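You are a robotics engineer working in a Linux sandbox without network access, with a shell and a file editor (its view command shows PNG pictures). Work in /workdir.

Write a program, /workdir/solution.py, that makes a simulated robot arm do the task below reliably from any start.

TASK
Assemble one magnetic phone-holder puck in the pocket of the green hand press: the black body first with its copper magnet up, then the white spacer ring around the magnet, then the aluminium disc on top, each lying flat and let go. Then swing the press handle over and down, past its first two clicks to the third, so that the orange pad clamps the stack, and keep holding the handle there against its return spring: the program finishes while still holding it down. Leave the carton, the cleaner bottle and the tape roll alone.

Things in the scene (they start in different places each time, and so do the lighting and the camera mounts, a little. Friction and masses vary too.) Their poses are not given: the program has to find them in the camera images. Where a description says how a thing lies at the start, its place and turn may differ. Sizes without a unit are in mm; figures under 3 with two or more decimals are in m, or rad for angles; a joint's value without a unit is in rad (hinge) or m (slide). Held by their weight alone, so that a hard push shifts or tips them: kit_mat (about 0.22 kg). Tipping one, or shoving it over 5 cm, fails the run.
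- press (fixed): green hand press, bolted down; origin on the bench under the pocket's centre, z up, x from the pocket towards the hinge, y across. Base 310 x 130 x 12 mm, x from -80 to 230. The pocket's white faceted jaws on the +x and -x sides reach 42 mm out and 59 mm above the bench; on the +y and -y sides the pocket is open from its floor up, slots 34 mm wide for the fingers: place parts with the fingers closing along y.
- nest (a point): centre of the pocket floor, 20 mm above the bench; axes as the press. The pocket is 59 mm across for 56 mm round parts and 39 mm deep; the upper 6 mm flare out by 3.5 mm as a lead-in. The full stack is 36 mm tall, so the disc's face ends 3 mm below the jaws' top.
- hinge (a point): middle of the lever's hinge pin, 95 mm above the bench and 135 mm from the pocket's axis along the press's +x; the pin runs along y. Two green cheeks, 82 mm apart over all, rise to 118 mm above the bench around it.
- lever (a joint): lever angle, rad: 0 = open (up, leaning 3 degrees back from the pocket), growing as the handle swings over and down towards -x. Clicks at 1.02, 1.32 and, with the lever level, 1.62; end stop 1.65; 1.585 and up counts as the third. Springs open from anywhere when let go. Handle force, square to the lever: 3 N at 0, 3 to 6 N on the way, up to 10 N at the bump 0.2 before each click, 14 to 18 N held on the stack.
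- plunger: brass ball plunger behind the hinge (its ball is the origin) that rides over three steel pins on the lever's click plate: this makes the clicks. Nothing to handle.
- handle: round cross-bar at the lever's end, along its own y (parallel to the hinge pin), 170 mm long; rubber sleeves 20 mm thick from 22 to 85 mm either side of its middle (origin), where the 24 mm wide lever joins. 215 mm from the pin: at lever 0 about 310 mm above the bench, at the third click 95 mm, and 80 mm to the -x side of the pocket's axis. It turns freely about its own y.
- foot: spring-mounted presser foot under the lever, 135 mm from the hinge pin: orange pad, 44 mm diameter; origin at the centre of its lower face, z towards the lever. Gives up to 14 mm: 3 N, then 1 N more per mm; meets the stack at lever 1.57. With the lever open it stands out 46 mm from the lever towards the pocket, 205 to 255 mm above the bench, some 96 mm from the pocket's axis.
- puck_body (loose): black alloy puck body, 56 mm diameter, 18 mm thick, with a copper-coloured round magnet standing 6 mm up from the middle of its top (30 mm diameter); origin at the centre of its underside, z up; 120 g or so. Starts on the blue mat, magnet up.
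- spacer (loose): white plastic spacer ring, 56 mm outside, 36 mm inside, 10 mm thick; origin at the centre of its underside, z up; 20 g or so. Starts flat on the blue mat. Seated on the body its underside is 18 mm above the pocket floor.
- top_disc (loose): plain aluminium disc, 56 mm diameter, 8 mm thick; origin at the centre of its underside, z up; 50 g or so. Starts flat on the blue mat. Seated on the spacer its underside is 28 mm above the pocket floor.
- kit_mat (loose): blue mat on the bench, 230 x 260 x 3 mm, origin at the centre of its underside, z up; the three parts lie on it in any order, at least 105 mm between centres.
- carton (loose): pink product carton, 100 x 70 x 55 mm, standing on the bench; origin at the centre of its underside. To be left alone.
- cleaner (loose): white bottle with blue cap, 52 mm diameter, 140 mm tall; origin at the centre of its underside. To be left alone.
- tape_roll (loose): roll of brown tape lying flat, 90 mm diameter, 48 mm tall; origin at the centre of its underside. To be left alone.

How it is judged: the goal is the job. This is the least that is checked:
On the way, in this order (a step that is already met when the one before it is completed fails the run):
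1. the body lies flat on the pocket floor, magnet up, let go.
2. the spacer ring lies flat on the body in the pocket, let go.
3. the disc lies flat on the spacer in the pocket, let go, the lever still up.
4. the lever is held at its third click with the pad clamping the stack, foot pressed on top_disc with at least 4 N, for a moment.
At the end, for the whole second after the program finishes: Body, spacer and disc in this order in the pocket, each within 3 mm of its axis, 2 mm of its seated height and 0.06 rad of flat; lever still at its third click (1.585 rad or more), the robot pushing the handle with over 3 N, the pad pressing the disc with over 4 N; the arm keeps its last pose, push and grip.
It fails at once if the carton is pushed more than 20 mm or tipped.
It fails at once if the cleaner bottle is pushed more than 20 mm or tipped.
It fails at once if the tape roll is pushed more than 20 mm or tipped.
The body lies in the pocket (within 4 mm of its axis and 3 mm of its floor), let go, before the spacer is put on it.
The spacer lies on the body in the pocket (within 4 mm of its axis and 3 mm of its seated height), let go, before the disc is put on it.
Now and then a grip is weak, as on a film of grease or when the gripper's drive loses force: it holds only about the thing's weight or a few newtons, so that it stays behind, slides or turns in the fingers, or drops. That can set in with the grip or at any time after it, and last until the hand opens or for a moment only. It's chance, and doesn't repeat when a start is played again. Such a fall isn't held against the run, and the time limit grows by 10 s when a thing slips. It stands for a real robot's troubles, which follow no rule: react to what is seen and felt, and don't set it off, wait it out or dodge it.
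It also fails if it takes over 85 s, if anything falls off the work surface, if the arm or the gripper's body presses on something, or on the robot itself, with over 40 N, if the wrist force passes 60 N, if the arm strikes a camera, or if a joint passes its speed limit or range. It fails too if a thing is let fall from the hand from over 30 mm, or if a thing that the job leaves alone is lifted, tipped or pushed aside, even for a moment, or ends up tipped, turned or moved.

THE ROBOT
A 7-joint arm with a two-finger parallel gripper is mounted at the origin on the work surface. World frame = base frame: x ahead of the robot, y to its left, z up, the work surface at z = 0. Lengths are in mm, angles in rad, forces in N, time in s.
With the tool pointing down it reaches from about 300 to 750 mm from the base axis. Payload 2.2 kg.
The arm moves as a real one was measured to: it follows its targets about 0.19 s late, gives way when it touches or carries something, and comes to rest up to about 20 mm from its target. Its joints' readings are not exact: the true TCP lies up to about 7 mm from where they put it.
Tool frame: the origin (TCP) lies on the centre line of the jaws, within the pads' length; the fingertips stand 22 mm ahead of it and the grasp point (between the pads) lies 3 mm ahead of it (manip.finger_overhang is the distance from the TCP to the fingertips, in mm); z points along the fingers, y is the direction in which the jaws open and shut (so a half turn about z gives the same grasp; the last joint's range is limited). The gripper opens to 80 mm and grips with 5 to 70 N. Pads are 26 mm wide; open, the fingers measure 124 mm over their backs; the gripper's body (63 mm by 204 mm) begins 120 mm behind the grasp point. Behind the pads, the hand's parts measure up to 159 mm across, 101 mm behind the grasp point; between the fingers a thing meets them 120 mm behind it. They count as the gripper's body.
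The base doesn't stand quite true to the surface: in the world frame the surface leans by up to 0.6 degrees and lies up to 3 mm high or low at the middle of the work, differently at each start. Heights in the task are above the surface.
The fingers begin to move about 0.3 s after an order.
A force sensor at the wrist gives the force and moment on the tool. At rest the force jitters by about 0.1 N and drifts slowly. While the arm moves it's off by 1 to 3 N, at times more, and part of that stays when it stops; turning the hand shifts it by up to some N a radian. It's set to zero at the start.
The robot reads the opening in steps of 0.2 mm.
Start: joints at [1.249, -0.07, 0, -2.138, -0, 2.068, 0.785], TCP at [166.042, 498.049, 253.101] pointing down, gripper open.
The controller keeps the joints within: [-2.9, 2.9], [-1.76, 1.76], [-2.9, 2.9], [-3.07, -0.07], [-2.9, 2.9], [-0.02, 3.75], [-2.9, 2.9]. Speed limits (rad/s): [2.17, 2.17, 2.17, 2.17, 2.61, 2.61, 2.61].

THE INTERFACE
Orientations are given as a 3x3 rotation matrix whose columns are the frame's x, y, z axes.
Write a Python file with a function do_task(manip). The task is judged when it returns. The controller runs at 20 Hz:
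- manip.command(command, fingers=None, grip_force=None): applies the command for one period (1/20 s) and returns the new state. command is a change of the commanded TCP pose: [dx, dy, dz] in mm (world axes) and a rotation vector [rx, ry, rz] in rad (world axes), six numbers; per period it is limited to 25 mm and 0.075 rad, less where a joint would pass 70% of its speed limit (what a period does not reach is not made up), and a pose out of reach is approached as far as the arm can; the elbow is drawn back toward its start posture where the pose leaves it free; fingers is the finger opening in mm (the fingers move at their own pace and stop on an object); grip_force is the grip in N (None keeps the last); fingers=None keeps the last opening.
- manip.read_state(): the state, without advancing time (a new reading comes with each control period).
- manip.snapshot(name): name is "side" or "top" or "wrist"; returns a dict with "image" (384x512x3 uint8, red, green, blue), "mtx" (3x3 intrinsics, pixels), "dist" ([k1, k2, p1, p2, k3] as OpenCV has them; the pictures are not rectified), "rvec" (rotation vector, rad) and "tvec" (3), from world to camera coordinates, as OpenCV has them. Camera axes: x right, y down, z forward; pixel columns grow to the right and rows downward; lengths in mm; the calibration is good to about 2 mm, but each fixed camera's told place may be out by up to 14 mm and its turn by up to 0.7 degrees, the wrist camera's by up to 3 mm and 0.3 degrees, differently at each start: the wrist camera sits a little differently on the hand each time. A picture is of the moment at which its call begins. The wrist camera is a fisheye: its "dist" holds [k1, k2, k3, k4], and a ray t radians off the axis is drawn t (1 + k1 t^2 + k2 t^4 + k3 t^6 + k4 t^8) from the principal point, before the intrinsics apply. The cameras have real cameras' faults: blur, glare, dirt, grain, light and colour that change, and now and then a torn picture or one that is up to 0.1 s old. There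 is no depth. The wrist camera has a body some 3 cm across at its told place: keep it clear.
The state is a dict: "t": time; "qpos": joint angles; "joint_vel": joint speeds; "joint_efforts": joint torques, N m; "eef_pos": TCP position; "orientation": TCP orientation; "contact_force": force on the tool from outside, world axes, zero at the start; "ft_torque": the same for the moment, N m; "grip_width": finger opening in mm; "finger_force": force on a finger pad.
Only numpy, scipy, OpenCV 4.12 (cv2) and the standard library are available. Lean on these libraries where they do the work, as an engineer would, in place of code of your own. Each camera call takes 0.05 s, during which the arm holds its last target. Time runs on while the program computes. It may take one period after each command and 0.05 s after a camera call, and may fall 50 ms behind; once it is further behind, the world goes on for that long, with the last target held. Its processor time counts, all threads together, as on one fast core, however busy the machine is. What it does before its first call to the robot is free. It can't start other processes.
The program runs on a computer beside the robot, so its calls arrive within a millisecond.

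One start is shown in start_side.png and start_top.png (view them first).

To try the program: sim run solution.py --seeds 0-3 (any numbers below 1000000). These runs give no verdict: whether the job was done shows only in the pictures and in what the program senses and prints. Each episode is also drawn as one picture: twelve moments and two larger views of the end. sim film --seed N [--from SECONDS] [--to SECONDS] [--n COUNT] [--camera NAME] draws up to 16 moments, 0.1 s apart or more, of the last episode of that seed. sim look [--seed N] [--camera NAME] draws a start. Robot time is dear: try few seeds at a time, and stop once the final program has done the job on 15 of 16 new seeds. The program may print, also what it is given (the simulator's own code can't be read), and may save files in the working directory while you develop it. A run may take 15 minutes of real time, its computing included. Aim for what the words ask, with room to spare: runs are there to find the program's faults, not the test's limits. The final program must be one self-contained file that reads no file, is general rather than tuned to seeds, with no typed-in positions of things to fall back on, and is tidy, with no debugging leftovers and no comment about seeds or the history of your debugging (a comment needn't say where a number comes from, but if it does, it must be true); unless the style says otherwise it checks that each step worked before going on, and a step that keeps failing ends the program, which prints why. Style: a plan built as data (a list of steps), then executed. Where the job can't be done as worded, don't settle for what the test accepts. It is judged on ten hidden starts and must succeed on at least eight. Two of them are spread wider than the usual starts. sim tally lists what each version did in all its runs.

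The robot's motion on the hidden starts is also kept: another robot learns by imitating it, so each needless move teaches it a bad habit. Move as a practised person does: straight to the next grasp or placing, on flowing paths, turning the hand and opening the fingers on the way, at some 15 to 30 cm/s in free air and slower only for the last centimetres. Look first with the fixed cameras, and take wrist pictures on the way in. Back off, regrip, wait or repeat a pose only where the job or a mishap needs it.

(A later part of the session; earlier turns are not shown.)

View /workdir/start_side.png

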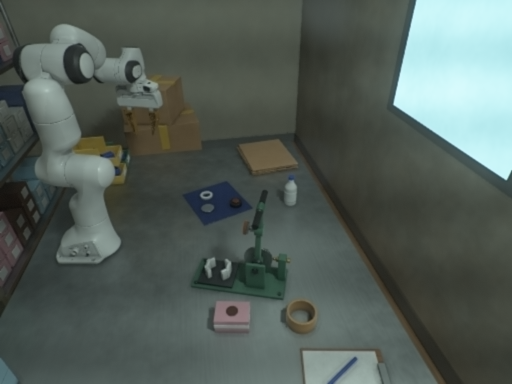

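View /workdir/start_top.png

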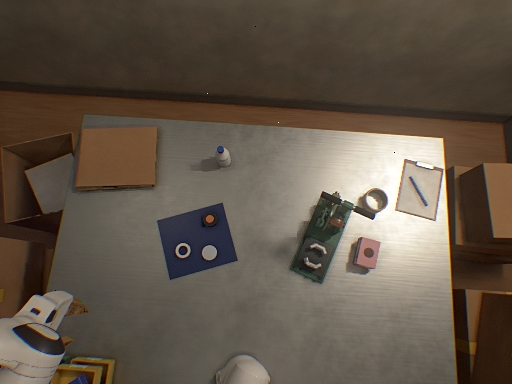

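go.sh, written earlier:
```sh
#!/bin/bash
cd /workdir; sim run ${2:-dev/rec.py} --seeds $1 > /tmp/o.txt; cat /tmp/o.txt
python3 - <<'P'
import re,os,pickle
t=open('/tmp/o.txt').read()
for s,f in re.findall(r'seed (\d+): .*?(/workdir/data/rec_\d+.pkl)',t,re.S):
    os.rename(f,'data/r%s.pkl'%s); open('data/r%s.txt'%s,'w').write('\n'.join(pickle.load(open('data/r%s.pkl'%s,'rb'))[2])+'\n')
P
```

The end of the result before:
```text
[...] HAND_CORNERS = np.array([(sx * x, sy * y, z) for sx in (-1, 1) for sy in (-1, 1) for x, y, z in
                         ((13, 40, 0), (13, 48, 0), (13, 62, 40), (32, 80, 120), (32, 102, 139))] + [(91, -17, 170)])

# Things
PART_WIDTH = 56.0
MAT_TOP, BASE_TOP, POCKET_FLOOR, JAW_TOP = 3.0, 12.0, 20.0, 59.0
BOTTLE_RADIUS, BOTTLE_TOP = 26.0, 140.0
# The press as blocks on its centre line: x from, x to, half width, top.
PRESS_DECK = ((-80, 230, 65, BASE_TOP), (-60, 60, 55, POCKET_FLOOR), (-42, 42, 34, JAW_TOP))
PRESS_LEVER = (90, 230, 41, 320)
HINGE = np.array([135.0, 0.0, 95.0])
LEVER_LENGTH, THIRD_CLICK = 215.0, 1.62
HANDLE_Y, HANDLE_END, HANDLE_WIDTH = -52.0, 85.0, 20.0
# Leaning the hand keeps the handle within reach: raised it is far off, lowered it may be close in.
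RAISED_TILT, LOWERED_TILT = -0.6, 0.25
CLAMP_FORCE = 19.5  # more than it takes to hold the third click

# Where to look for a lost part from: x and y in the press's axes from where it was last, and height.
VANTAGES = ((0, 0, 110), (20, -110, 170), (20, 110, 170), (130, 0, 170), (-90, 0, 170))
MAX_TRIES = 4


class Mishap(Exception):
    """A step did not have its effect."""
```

```bash
cd /workdir && PYTHONPATH=dev python3 - <<'E'
from ed import *
rep('FLANGE = 177.0\n','')
rep('''OPEN = 80.0
''','''FLANGE = 177.0  # from the TCP back to where the servo's springs act
OPEN = 80.0
''')
rep("SERVO_LAG = 0.1  # the share of that lag which is left to the servo's drag","SERVO_LAG = 0.1  # the part of that lag which is left to the servo's drag")
save()
E
md5sum solution.py; sim run solution.py --seeds 1000-1003
```

```text
0df9f319780cf734cf98574081dc7ed6  solution.py
seed 1000: ran (32.83 s, 0.23 s of it while the program computed)
  peaks (forces smoothed over 0.04 s; joint_speed as a share of its limit): {'wrist_N': 28.87, 'joint_speed': 0.56}
  printed:
    Done at 31.5 s: holding the handle down with 22 N.
seed 1001: ran (33.73 s, 0.23 s of it while the program computed)
  peaks (forces smoothed over 0.04 s; joint_speed as a share of its limit): {'wrist_N': 24.18, 'joint_speed': 0.62}
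  printed:
    Done at 32.4 s: holding the handle down with 22 N.
seed 1002: ran (35.93 s, 0.23 s of it while the program computed)
  peaks (forces smoothed over 0.04 s; joint_speed as a share of its limit): {'wrist_N': 27.26, 'joint_speed': 0.6}
  printed:
    Done at 34.6 s: holding the handle down with 22 N.
seed 1003: ran (31.6 s, 0.25 s of it while the program computed)
  peaks (forces smoothed over 0.04 s; joint_speed as a share of its limit): {'wrist_N': 27.51, 'joint_speed': 0.59}
  printed:
    Done at 30.3 s: holding the handle down with 21 N.
seed 1000 drawn, picture: /workdir/pics/film_46_1000.png
seed 1001 drawn, picture: /workdir/pics/film_46_1001.png
seed 1002 drawn, picture: /workdir/pics/film_46_1002.png
seed 1003 drawn, picture: /workdir/pics/film_46_1003.png
4 run
```

```bash
cd /workdir && cat > dev/sheet.py <<'E'
import sys,glob,os,re,subprocess,cv2,numpy as np
rows=[]
for s in sys.argv[1:]:
    im=cv2.imread(max(glob.glob('pics/film_*_%s.png'%s),key=os.path.getmtime))
    o=subprocess.run(['sim','film','--seed',s,'--camera','side','--from','200','--to','200','--n','1'],capture_output=True,text=True).stdout
    m=re.search(r'/workdir\S+png',o); side=cv2.resize(cv2.imread(m.group(0)),(600,450)) if m else im[450:675,900:].repeat(2,0).repeat(2,1)
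    r=np.hstack([im[675:1125],side]); cv2.putText(r,s,(10,440),0,1,(0,0,255),2); rows.append(r[60:])
cv2.imwrite('dev/o.png',np.vstack(rows))
E
python3 dev/sheet.py 1000 1001 1002 1003; python3 dev/moved.py 1000 1001 1002 1003
```

View /workdir/dev/o.png

```text
1000 mat shift mm [-0.7 -1.2] area ratio 0.989 turn deg 0.0
1001 mat shift mm [-1.1 -3. ] area ratio 0.996 turn deg -0.0
1002 mat shift mm [-4.1 -5.4] area ratio 0.996 turn deg -1.7
1003 mat shift mm [-1.5 -2.6] area ratio 0.999 turn deg 0.5
```

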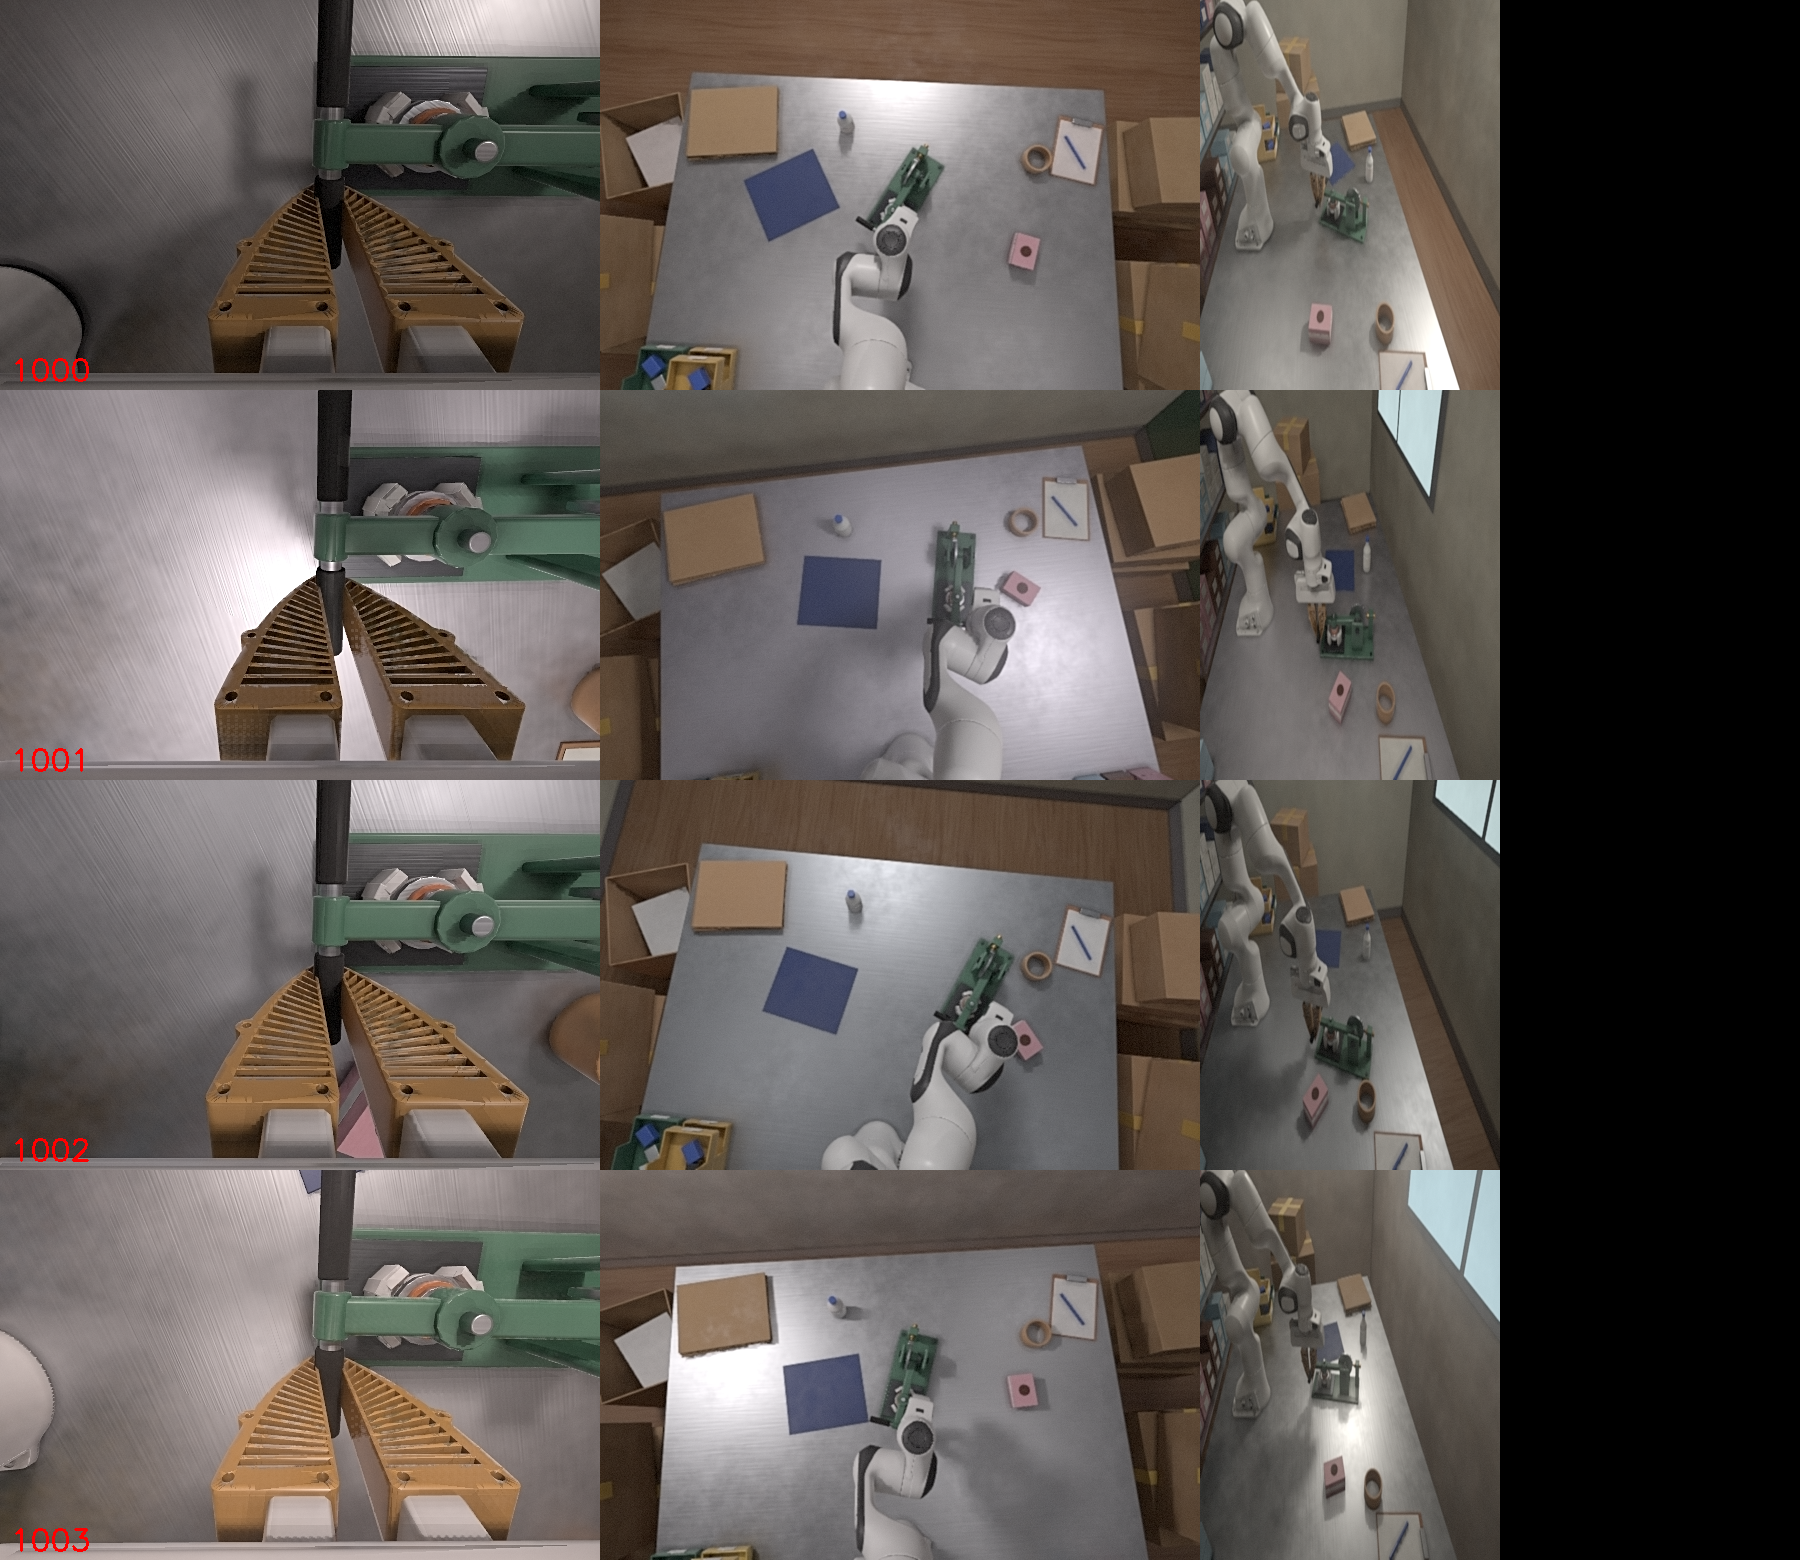

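```bash
cd /workdir && python3 dev/drag.py 135 124 111 175 178; python3 - <<'E'
import pickle,numpy as np
np.set_printoptions(precision=1,suppress=True)
for n,a,b in ((5,21.7,22.8),(6,21.3,22.1)):
    log=pickle.load(open('data/r%s.pkl'%n,'rb'))[0]; L=[s for s in log if a<s['t']<b]; o=L[0]['eef_pos']
    for s in L: print(round(s['t'],2),'tips',s['eef_pos']+22*s['orientation'][:,2]-o+[0,0,22],'aim',s['aim'][:3]-o,'cmd',s['cmd'][:3],'F',s['contact_force']-s['zero'],'pad %.1f w %.0f'%(s['finger_force'],s['grip_width']))
    print()
E
```

```text
135 4.3 4 tips move [ 1.   0.1 -1.2] F [-1.5 -0.   3.1] aim-move [-3.  -0.5  6.4] then [-0.3 -3.3 -0.6]
135 14.0 2 tips move [ 1.3  1.1 -1.4] F [-0.8 -1.6  4.6] aim-move [0.2 0.4 8.1] then [1.4 3.4 2.3]
135 28.35 4 tips move [ 3.4  1.4 -0.2] F [-0.7 -0.2  4.7] aim-move [0.3 0.3 8. ] then [-0.2  1.7 -0. ]
  total [ 5.7  2.6 -2.8]
124 3.98 3 tips move [0.4 0.1 0. ] F [-2.8 -0.8  9.8] aim-move [-1.4  0.1  8.6] then [-2.1  0.2  0.1]
124 12.32 3 tips move [ 0.8  0.3 -1.4] F [-1.7 -1.6  7.2] aim-move [-0.6  0.1  9. ] then [-0.4 -0.6  0.8]
124 20.72 3 tips move [ 2.   0.4 -0.6] F [-1.1 -0.6  4. ] aim-move [-0.5  0.3  8.6] then [0.2 1.7 0.5]
  total [ 3.2  0.9 -2. ]
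111 3.87 4 tips move [ 1.   0.3 -0.3] F [-0.9 -1.   5.7] aim-move [-0.7 -0.1  7.9] then [-0.1 -1.3 -0.6]
111 14.77 4 tips move [ 1.   0.4 -0.7] F [-0.5  0.1  4.4] aim-move [ 0.5 -0.1  7.6] then [ 0.4 -0.6  0.3]
111 22.87 4 tips move [ 2.5  0.2 -0.1] F [-0.8  0.4  5.1] aim-move [0.  0.1 8.4] then [ 0.9 -0.7  0.6]
111 31.82 4 tips move [1.4 0.3 0.4] F [-1.9  0.1  5.5] aim-move [-0.1  0.2  8.4] then [-1.  -0.5 -0.4]
  total [ 5.8  1.2 -0.6]
175 4.04 4 tips move [0.8 0.2 0.6] F [-0.7 -0.   6.8] aim-move [-1.  -0.   8.3] then [ 0.1 -2.8 -0.7]
175 12.79 4 tips move [ 1.2  0.5 -0.5] F [-1.  -1.2  4.9] aim-move [0.1 0.1 8.2] then [-0.6  0.6 -0.2]
175 19.69 5 tips move [ 1.4 -0.1 -0.3] F [-2.3  0.   4.3] aim-move [ 1.  -0.4  6. ] then [ 0.5 -0.5  0.3]
175 27.09 5 tips move [ 1.2  0.4 -1. ] F [-1.2 -0.5  5.8] aim-move [ 0.5 -0.1  7. ] then [-0.8 -0.6 -0.4]
  total [ 4.6  0.9 -1.2]
178 4.01 3 tips move [ 1.6  1.1 -0.5] F [-1.8 -0.8  4.6] aim-move [-1.3 -0.2  8.1] then [ 2.6 -0.1  1.9]
178 12.91 4 tips move [ 0.7  0.1 -0. ] F [-1.   0.3  5.4] aim-move [0.3 0.1 8.2] then [-1.2 -0.6 -0.4]
178 21.61 2 tips move [ 0.3 -0.7  0.5] F [ 0.5 -1.4 -1.4] aim-move [-0.1  0.  13.5] then [-4.2  2.8 64.1]
178 24.16 4 tips move [1.1 0.4 0.3] F [-1.4 -0.5  5.4] aim-move [0.1 0.  8.3] then [-0.2 -0.5  0.1]
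178 32.56 4 tips move [ 1.1  0.3 -1. ] F [-0.5 -0.3  3.8] aim-move [0.2 0.2 7.9] then [-0.3  0.5  0.1]
  total [ 4.8  1.3 -0.8]
21.71 tips [ 0.  -0.1  0. ] aim [-1.4  0.5 -8.5] cmd [-0.   0.1 -1.5] F [ 3.5 -1.  -5.1] pad 0.0 w 80
21.76 tips [-0.  -0.2 -1.9] aim [-1.4  0.5 -9.8] cmd [-0.   0.1 -1.4] F [ 4.1 -1.7 -4.5] pad 0.0 w 80
21.81 tips [ 0.2 -0.2 -3.4] aim [ -1.4   0.5 -11. ] cmd [ 0.   0.1 -1.3] F [ 2.1 -0.9  2.8] pad 4.5 w 80
21.86 tips [ 0.7 -0.  -3.3] aim [ -1.4   0.5 -12.3] cmd [-0.1  0.1 -1.3] F [ 2.8 -1.2  1.7] pad 3.1 w 80
21.91 tips [ 1.1  0.1 -3.2] aim [ -1.4   0.6 -13.5] cmd [-0.2  0.1 -1.9] F [ 2.2 -1.1  0.4] pad 2.8 w 80
21.96 tips [ 1.3  0.1 -3.2] aim [ -1.4   0.6 -14.8] cmd [-0.2  0.  -2. ] F [ 2.3 -1.2  0.3] pad 2.8 w 80
22.01 tips [ 1.4  0.1 -3.3] aim [ -1.4   0.6 -16. ] cmd [-0.2  0.  -2.1] F [ 2.1 -1.3  0.9] pad 2.9 w 80
22.06 tips [ 1.6  0.2 -3.4] aim [ -1.4   0.6 -17.3] cmd [-0.2  0.1 -2.2] F [ 1.9 -1.3  1.8] pad 3.5 w 80
22.11 tips [ 1.9  0.2 -3.5] aim [ -1.4   0.6 -18.5] cmd [-0.2  0.  -2.3] F [ 1.8 -1.   3.5] pad 4.4 w 80
22.16 tips [ 2.2  0.3 -3.6] aim [ -1.4   0.6 -19.8] cmd [-0.2  0.  -2.4] F [ 1.5 -1.1  4.4] pad 4.8 w 80
22.21 tips [ 2.6  0.3 -3.7] aim [ 2.   0.4 -2.1] cmd [-2.  -1.5 23.9] F [ 1.6 -1.2  6.1] pad 5.6 w 80
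22.26 tips [ 2.8  0.4 -3.8] aim [ 2.   0.4 -2.1] cmd [ 0.2 -0.   1.8] F [ 1.3 -1.1  6.3] pad 5.9 w 80
22.31 tips [ 3.2  0.4 -3. ] aim [ 2.   0.4 -2.1] cmd [-0.1 -0.   0. ] F [ 2.8 -0.5 -1.7] pad 1.7 w 80
22.36 tips [ 3.4  0.3 -2.6] aim [ 2.   0.4 -2.1] cmd [-0.2 -0.  -0.3] F [ 3.5 -0.3 -3.9] pad 0.3 w 80
22.41 tips [ 3.4  0.2 -2.6] aim [ 2.   0.4 -2.1] cmd [-0.2  0.  -0.1] F [ 3.8 -0.3 -3.9] pad 0.5 w 80
22.46 tips [ 3.4 -0.  -2.6] aim [ 2.   0.4 -2.1] cmd [-0.1  0.   0.1] F [ 3.8 -0.3 -4.1] pad 0.6 w 80
22.51 tips [ 3.4 -0.1 -2.6] aim [ 2.   0.4 -2.1] cmd [-0.1  0.1  0.2] F [ 3.6 -0.6 -4. ] pad 0.5 w 80
22.56 tips [ 3.3 -0.1 -2.6] aim [ 2.   0.4 -2.1] cmd [-0.1  0.1  0.1] F [ 4.2 -0.6 -3.9] pad 0.4 w 78
22.61 tips [ 3.3 -0.3 -2.7] aim [ 2.   0.4 -2.1] cmd [-0.1  0.1  0.1] F [ 3.8 -0.3 -4.1] pad 0.5 w 74
22.66 tips [ 3.2 -0.4 -2.7] aim [ 2.   0.4 -2.1] cmd [-0.1  0.1  0.1] F [ 3.9 -0.2 -4.1] pad 0.5 w 69
22.71 tips [ 3.1 -0.4 -2.7] aim [ 2.   0.4 -2.1] cmd [-0.1  0.1  0.1] F [ 4.  -0.1 -3.9] pad 0.6 w 64
22.76 tips [ 3.  -0.4 -2.8] aim [ 2.   0.4 -2.1] cmd [-0.1  0.1  0.1] F [ 4.3 -0.3 -3.7] pad 0.6 w 59

21.32 tips [ 0. -0.  0.] aim [-1.6  0.1 -8.5] cmd [-0.   0.1 -1.5] F [ 0.7 -0.1  0.3] pad 0.0 w 80
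21.37 tips [ 0.1 -0.  -1.6] aim [-1.6  0.2 -9.8] cmd [-0.   0.1 -1.4] F [-1.5 -0.4  9.9] pad 5.5 w 80
21.42 tips [ 0.4  0.  -1.5] aim [-1.5  0.2 -0.1] cmd [-8.2 -1.6 17.6] F [-1.4 -0.8  8.3] pad 3.7 w 80
21.47 tips [ 0.7  0.1 -1.4] aim [-1.5  0.2 -0.1] cmd [ 1.3  0.6 -0.9] F [-1.  -0.9  7. ] pad 3.6 w 80
21.52 tips [ 0.8  0.2 -0.8] aim [-1.5  0.2 -0.1] cmd [-0.1 -0.  -0. ] F [ 0.7 -0.2  0.8] pad 0.1 w 80
21.57 tips [ 0.7  0.3 -0.1] aim [-1.5  0.2 -0.1] cmd [-0.1 -0.1 -0.3] F [ 0.2 -0.7  0.6] pad 0.0 w 80
21.62 tips [0.7 0.3 0.4] aim [-1.5  0.2 -0.1] cmd [-0.1 -0.  -0.2] F [ 0.5 -0.5  0.7] pad 0.0 w 80
21.67 tips [0.5 0.1 0.5] aim [-1.5  0.2 -0.1] cmd [-0.2  0.  -0.1] F [ 0.4 -0.2  0.5] pad 0.0 w 80
21.72 tips [ 0.4 -0.   0.5] aim [-1.5  0.2 -0.1] cmd [-0.3  0.   0. ] F [ 0.4 -0.2  0.7] pad 0.0 w 80
21.77 tips [ 0.1 -0.2  0.2] aim [-1.5  0.2 -0.1] cmd [-0.2  0.1  0. ] F [ 0.3 -0.3  0.9] pad 0.0 w 78
21.82 tips [-0.1 -0.5  0.1] aim [-1.5  0.2 -0.1] cmd [-0.1  0.1  0. ] F [ 0.5 -0.1  0.6] pad 0.0 w 74
21.87 tips [-0.3 -0.7 -0.1] aim [-1.5  0.2 -0.1] cmd [-0.1  0.1  0. ] F [ 0.4 -0.5  0.8] pad 0.0 w 69
21.92 tips [-0.5 -0.8 -0.3] aim [-1.5  0.2 -0.1] cmd [-0.   0.1  0.1] F [ 0.4 -0.1  0.5] pad 0.0 w 64
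21.97 tips [-0.6 -1.  -0.4] aim [-1.5  0.2 -0.1] cmd [-0.   0.1  0.1] F [ 0.4 -0.2  0.2] pad 0.0 w 59
22.02 tips [-0.6 -1.1 -0.4] aim [-1.5  0.2 -0.1] cmd [-0.1  0.1  0.1] F [ 0.5 -0.4  0.4] pad 2.7 w 54
22.07 tips [-0.7 -1.1 -0.4] aim [-1.5  0.2 -0.1] cmd [-0.1  0.1  0. ] F [ 0.4 -0.2  0.4] pad 30.0 w 52
```

```bash
cd /workdir && PYTHONPATH=dev python3 - <<'E'
from ed import *
rep('''        arm.grasp(PART_GRIP)
''','''        arm.fingers = 0.0  # they are slow to start, which leaves time to get the tips off the mat
        arm.hold(0.19)
        if arm.pad_force > 0.15 and arm.width > OPEN - 5:
            arm.step(arm.aim + np.r_[1.5 * UP, 0, 0])
        arm.grasp(PART_GRIP)
''')
save()
E
dev/go.sh 1002 | cut -c1-200; python3 dev/drag.py 1002; python3 dev/moved.py 1002; python3 dev/show.py 1002
```

View /workdir/dev/o.png

```text
seed 1002: ran (35.83 s, 0.23 s of it while the program computed)
  peaks (forces smoothed over 0.04 s; joint_speed as a share of its limit): {'wrist_N': 27.15, 'joint_speed': 0.6}
  printed:
    34.52 Done at 34.5 s: holding the handle down with 22 N.
    /workdir/data/rec_1799230543050.pkl
seed 1002 drawn, picture: /workdir/pics/film_47_1002.png
1 run
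1002 3.92 9 tips move [ 2.2 -0.6  0.2] F [-1.1 -0.2  4.7] aim-move [ 1.4 -0.4  8.7] then [ 0.  -2.   0.8]
1002 13.52 3 tips move [ 1.2  0.8 -0.5] F [-2.2 -0.8  9.5] aim-move [0.  0.  8.9] then [-0.6 -0.4  0.1]
1002 22.58 3 tips move [ 1.4  0.6 -0.8] F [-1.6  0.1  9.3] aim-move [ 0.  -0.   8.8] then [ 0.5 -0.5  1. ]
  total [ 4.8  0.8 -1.1]
1002 mat shift mm [-0.9 -2.8] area ratio 0.998 turn deg -0.1
```

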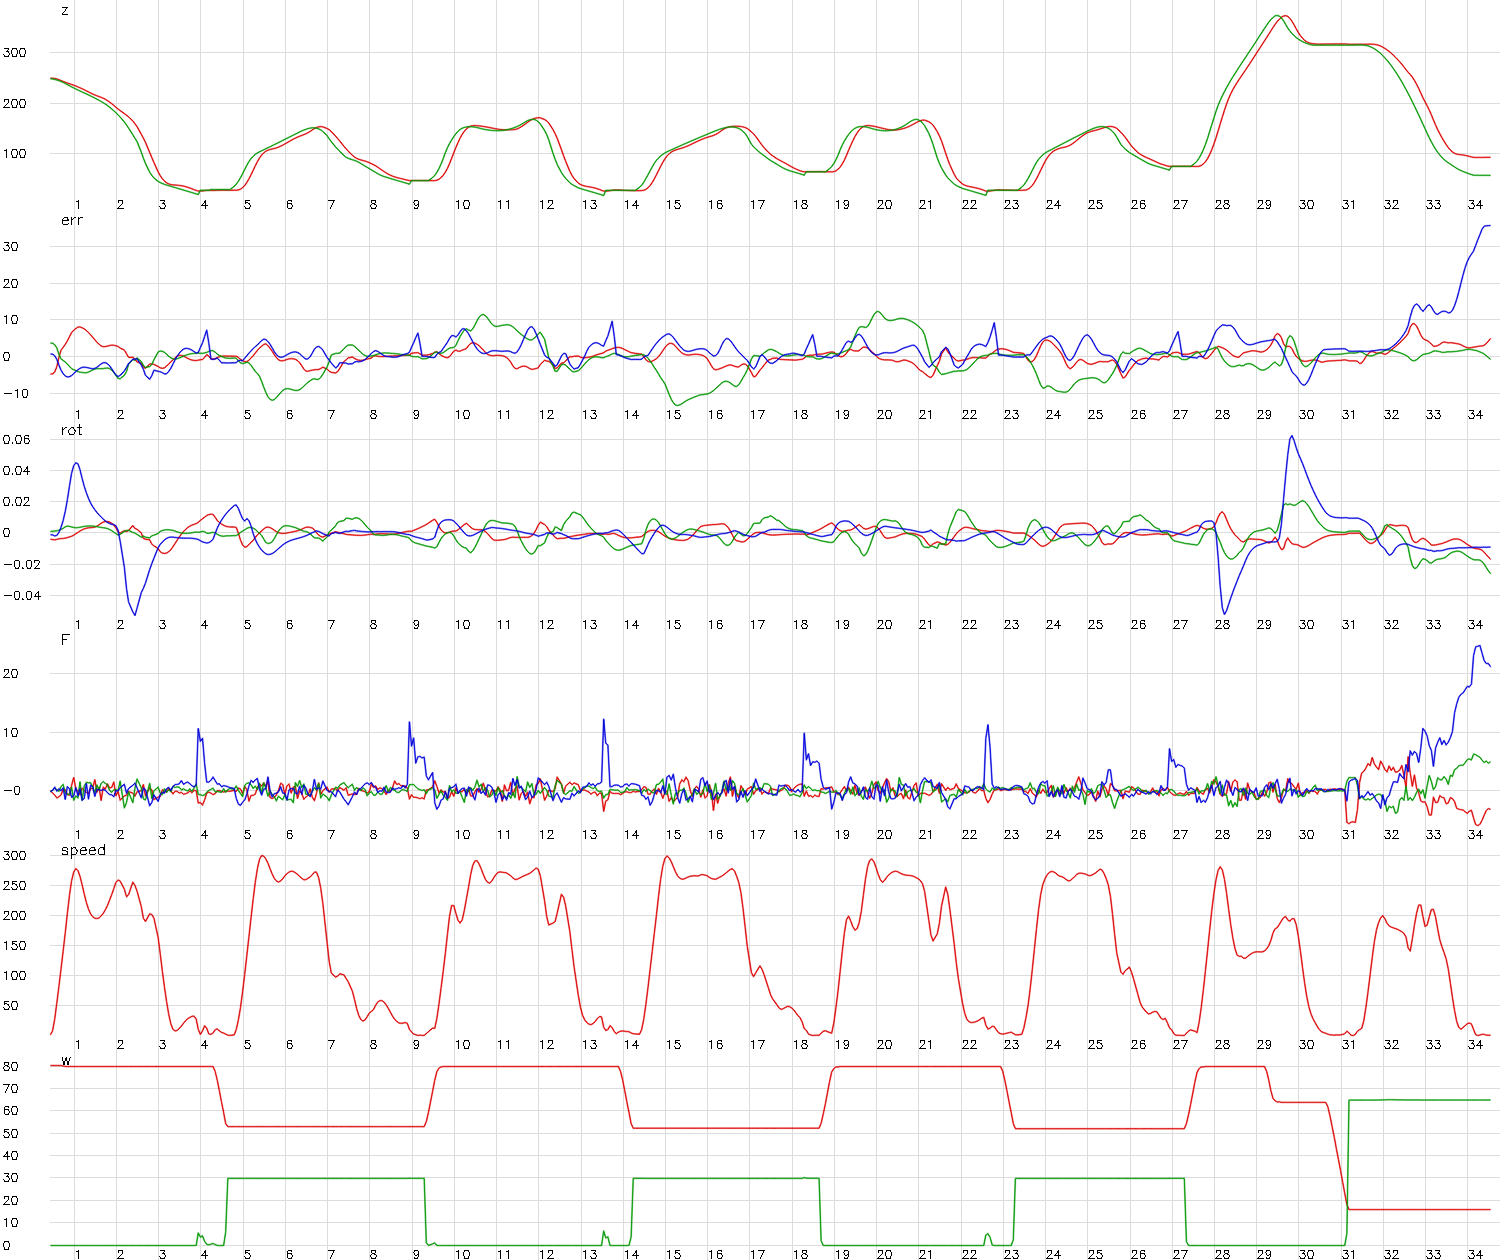

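```bash
cd /workdir && md5sum solution.py; sim run solution.py --seeds 1004-1007 | grep -v drawn; sed -i "s/side=cv2.resize(cv2.imread(m.group(0)),(600,450))/side=cv2.resize((lambda i:i[:,:i.shape[1]\/\/2])(cv2.imread(m.group(0))),(600,450))/" dev/sheet.py; python3 dev/sheet.py 1004 1005 1006 1007; python3 dev/moved.py 1004 1005 1006 1007
```

View /workdir/dev/o.png

```text
7b53ff7ed6bff3a9f9f928d59595bb73  solution.py
seed 1004: ran (35.83 s, 0.23 s of it while the program computed)
  peaks (forces smoothed over 0.04 s; joint_speed as a share of its limit): {'wrist_N': 28.05, 'joint_speed': 0.59}
  printed:
    14.1 s, seat the spacer: the grip went weak
    Done at 34.5 s: holding the handle down with 22 N.
seed 1005: ran (34.44 s, 0.24 s of it while the program computed)
  peaks (forces smoothed over 0.04 s; joint_speed as a share of its limit): {'wrist_N': 20.76, 'joint_speed': 0.6}
  printed:
    20.7 s, seat the disc: the grip went weak
    22.1 s, seat the disc: the grip went weak
    Done at 33.1 s: holding the handle down with 20 N.
seed 1006: ran (33.8 s, 0.25 s of it while the program computed)
  peaks (forces smoothed over 0.04 s; joint_speed as a share of its limit): {'wrist_N': 25.93, 'joint_speed': 0.59}
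  printed:
    Done at 32.5 s: holding the handle down with 22 N.
seed 1007: ran (31.98 s, 0.23 s of it while the program computed)
  peaks (forces smoothed over 0.04 s; joint_speed as a share of its limit): {'wrist_N': 25.97, 'joint_speed': 0.6}
  printed:
    Done at 30.7 s: holding the handle down with 21 N.
4 run
1004 mat shift mm [-1.2 -1.9] area ratio 0.993 turn deg 0.8
1005 mat shift mm [ 1.  -0.1] area ratio 0.979 turn deg 0.1
1006 mat shift mm [-4.  -3.3] area ratio 0.985 turn deg -0.1
1007 mat shift mm [ 2.2 -1.2] area ratio 0.967 turn deg 0.0
```

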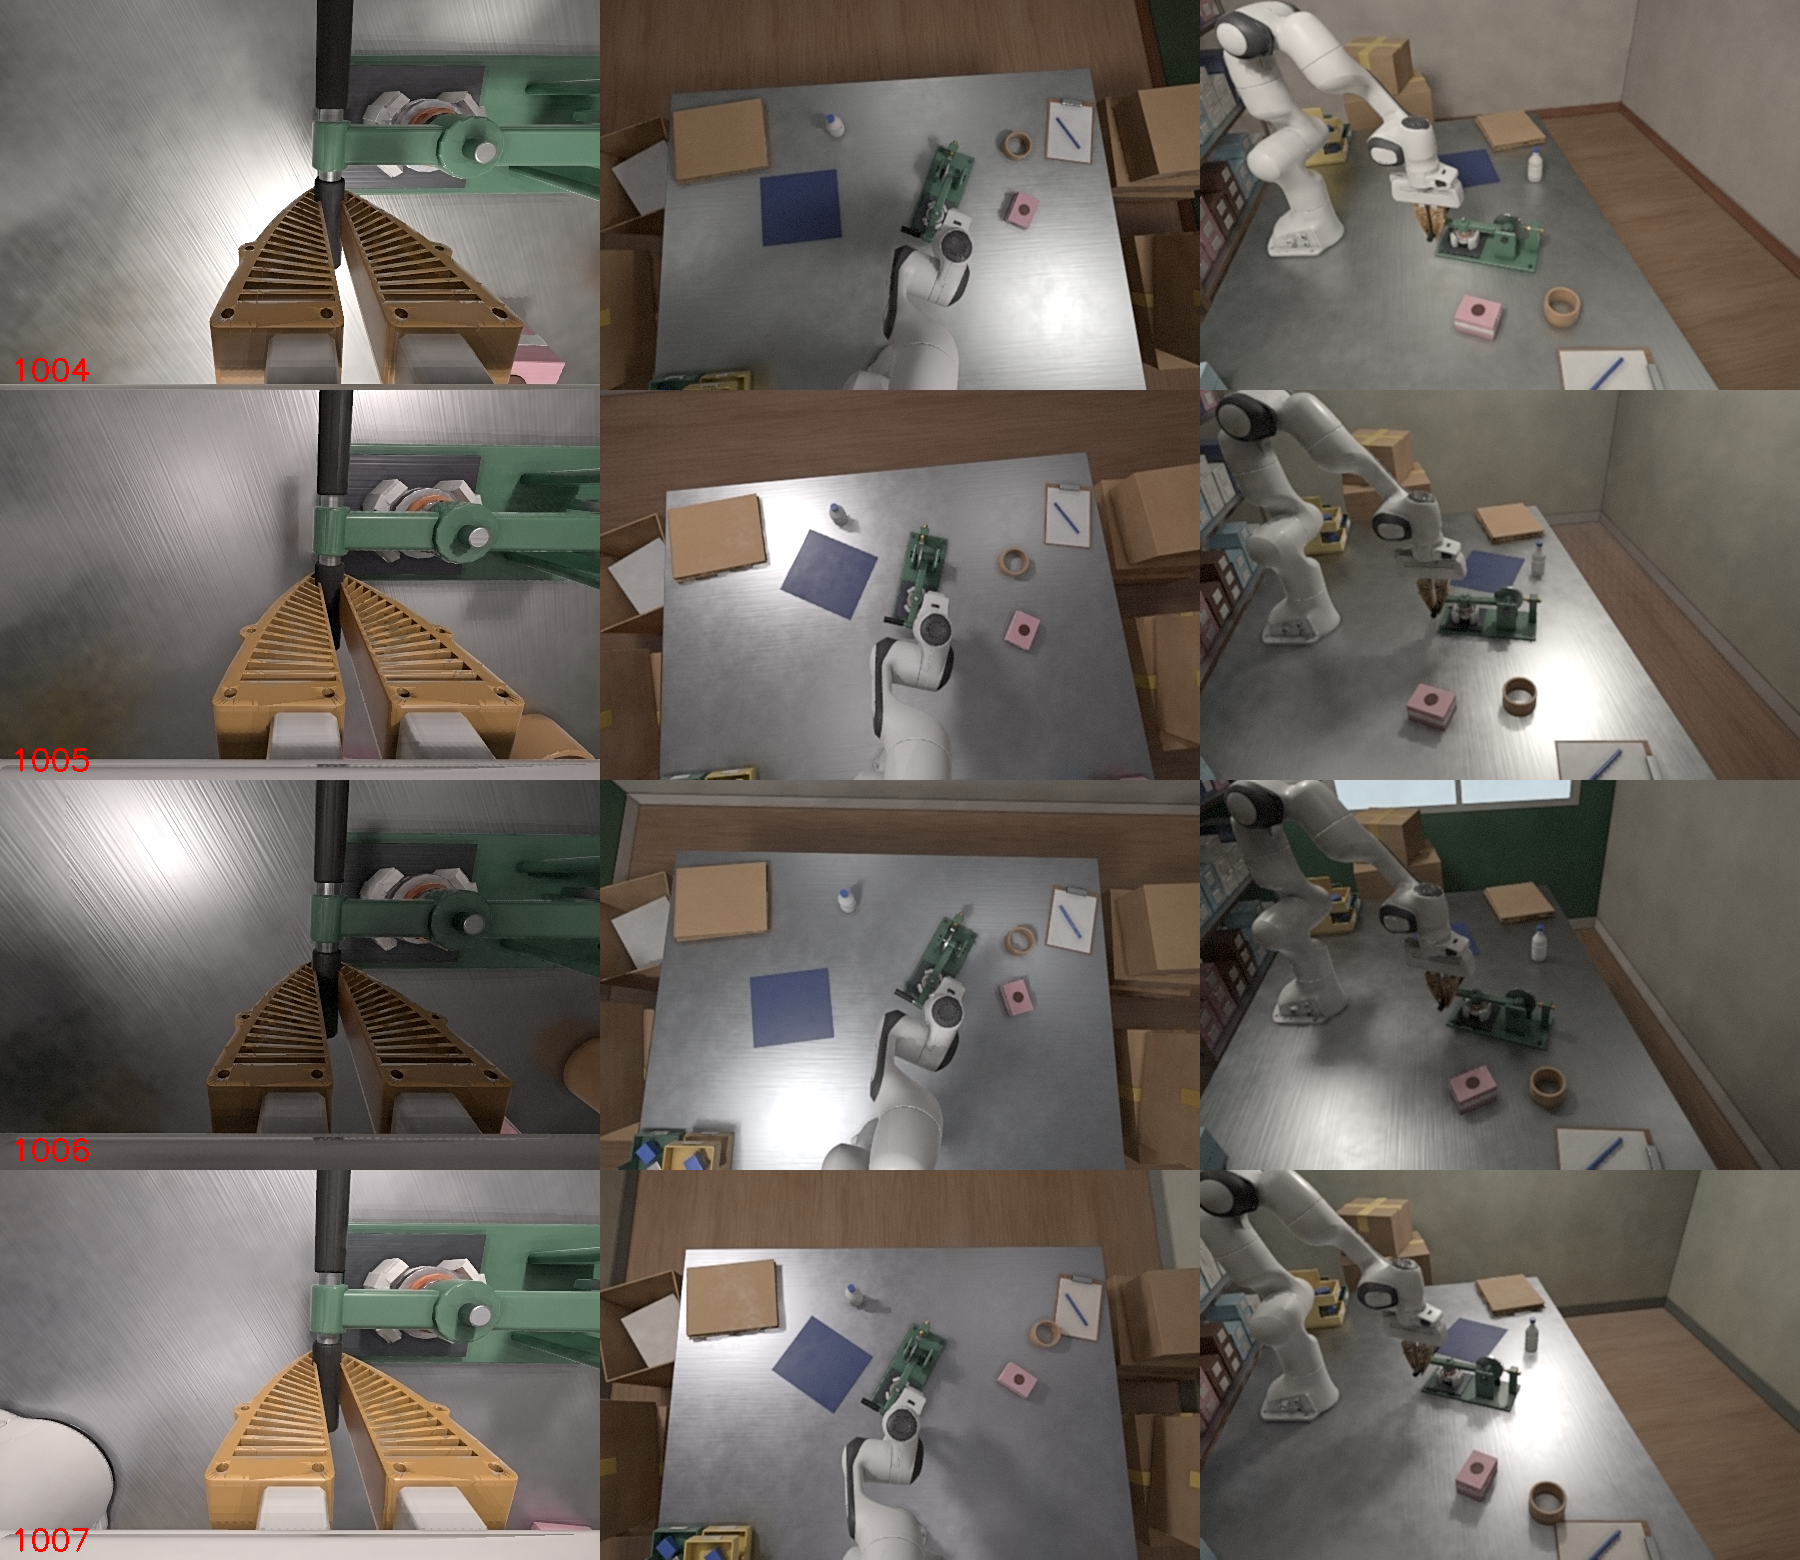

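```bash
cd /workdir && sim run solution.py --seeds 1008-1011 | grep -v drawn; python3 dev/sheet.py 1008 1009 1010 1011; python3 dev/moved.py 1008 1009 1010 1011
```

View /workdir/dev/o.png

```text
seed 1008: ran (33.08 s, 0.23 s of it while the program computed)
  peaks (forces smoothed over 0.04 s; joint_speed as a share of its limit): {'wrist_N': 25.81, 'joint_speed': 0.58}
  printed:
    Done at 31.8 s: holding the handle down with 21 N.
seed 1009: ran (32.94 s, 0.24 s of it while the program computed)
  peaks (forces smoothed over 0.04 s; joint_speed as a share of its limit): {'wrist_N': 28.73, 'joint_speed': 0.61}
  printed:
    Done at 31.6 s: holding the handle down with 21 N.
seed 1010: ran (32.32 s, 0.23 s of it while the program computed)
  peaks (forces smoothed over 0.04 s; joint_speed as a share of its limit): {'wrist_N': 27.99, 'joint_speed': 0.61}
  printed:
    Done at 31.0 s: holding the handle down with 21 N.
seed 1011: ran (32.67 s, 0.23 s of it while the program computed)
  peaks (forces smoothed over 0.04 s; joint_speed as a share of its limit): {'wrist_N': 27.48, 'joint_speed': 0.6}
  printed:
    Done at 31.4 s: holding the handle down with 22 N.
4 run
1008 mat shift mm [-2.6 -2.1] area ratio 0.992 turn deg 0.1
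1009 mat shift mm [-0.8 -1.5] area ratio 0.991 turn deg 0.5
1010 mat shift mm [-0.9 -2.6] area ratio 0.989 turn deg 0.0
1011 mat shift mm [-1.1 -1.8] area ratio 0.987 turn deg -0.0
```

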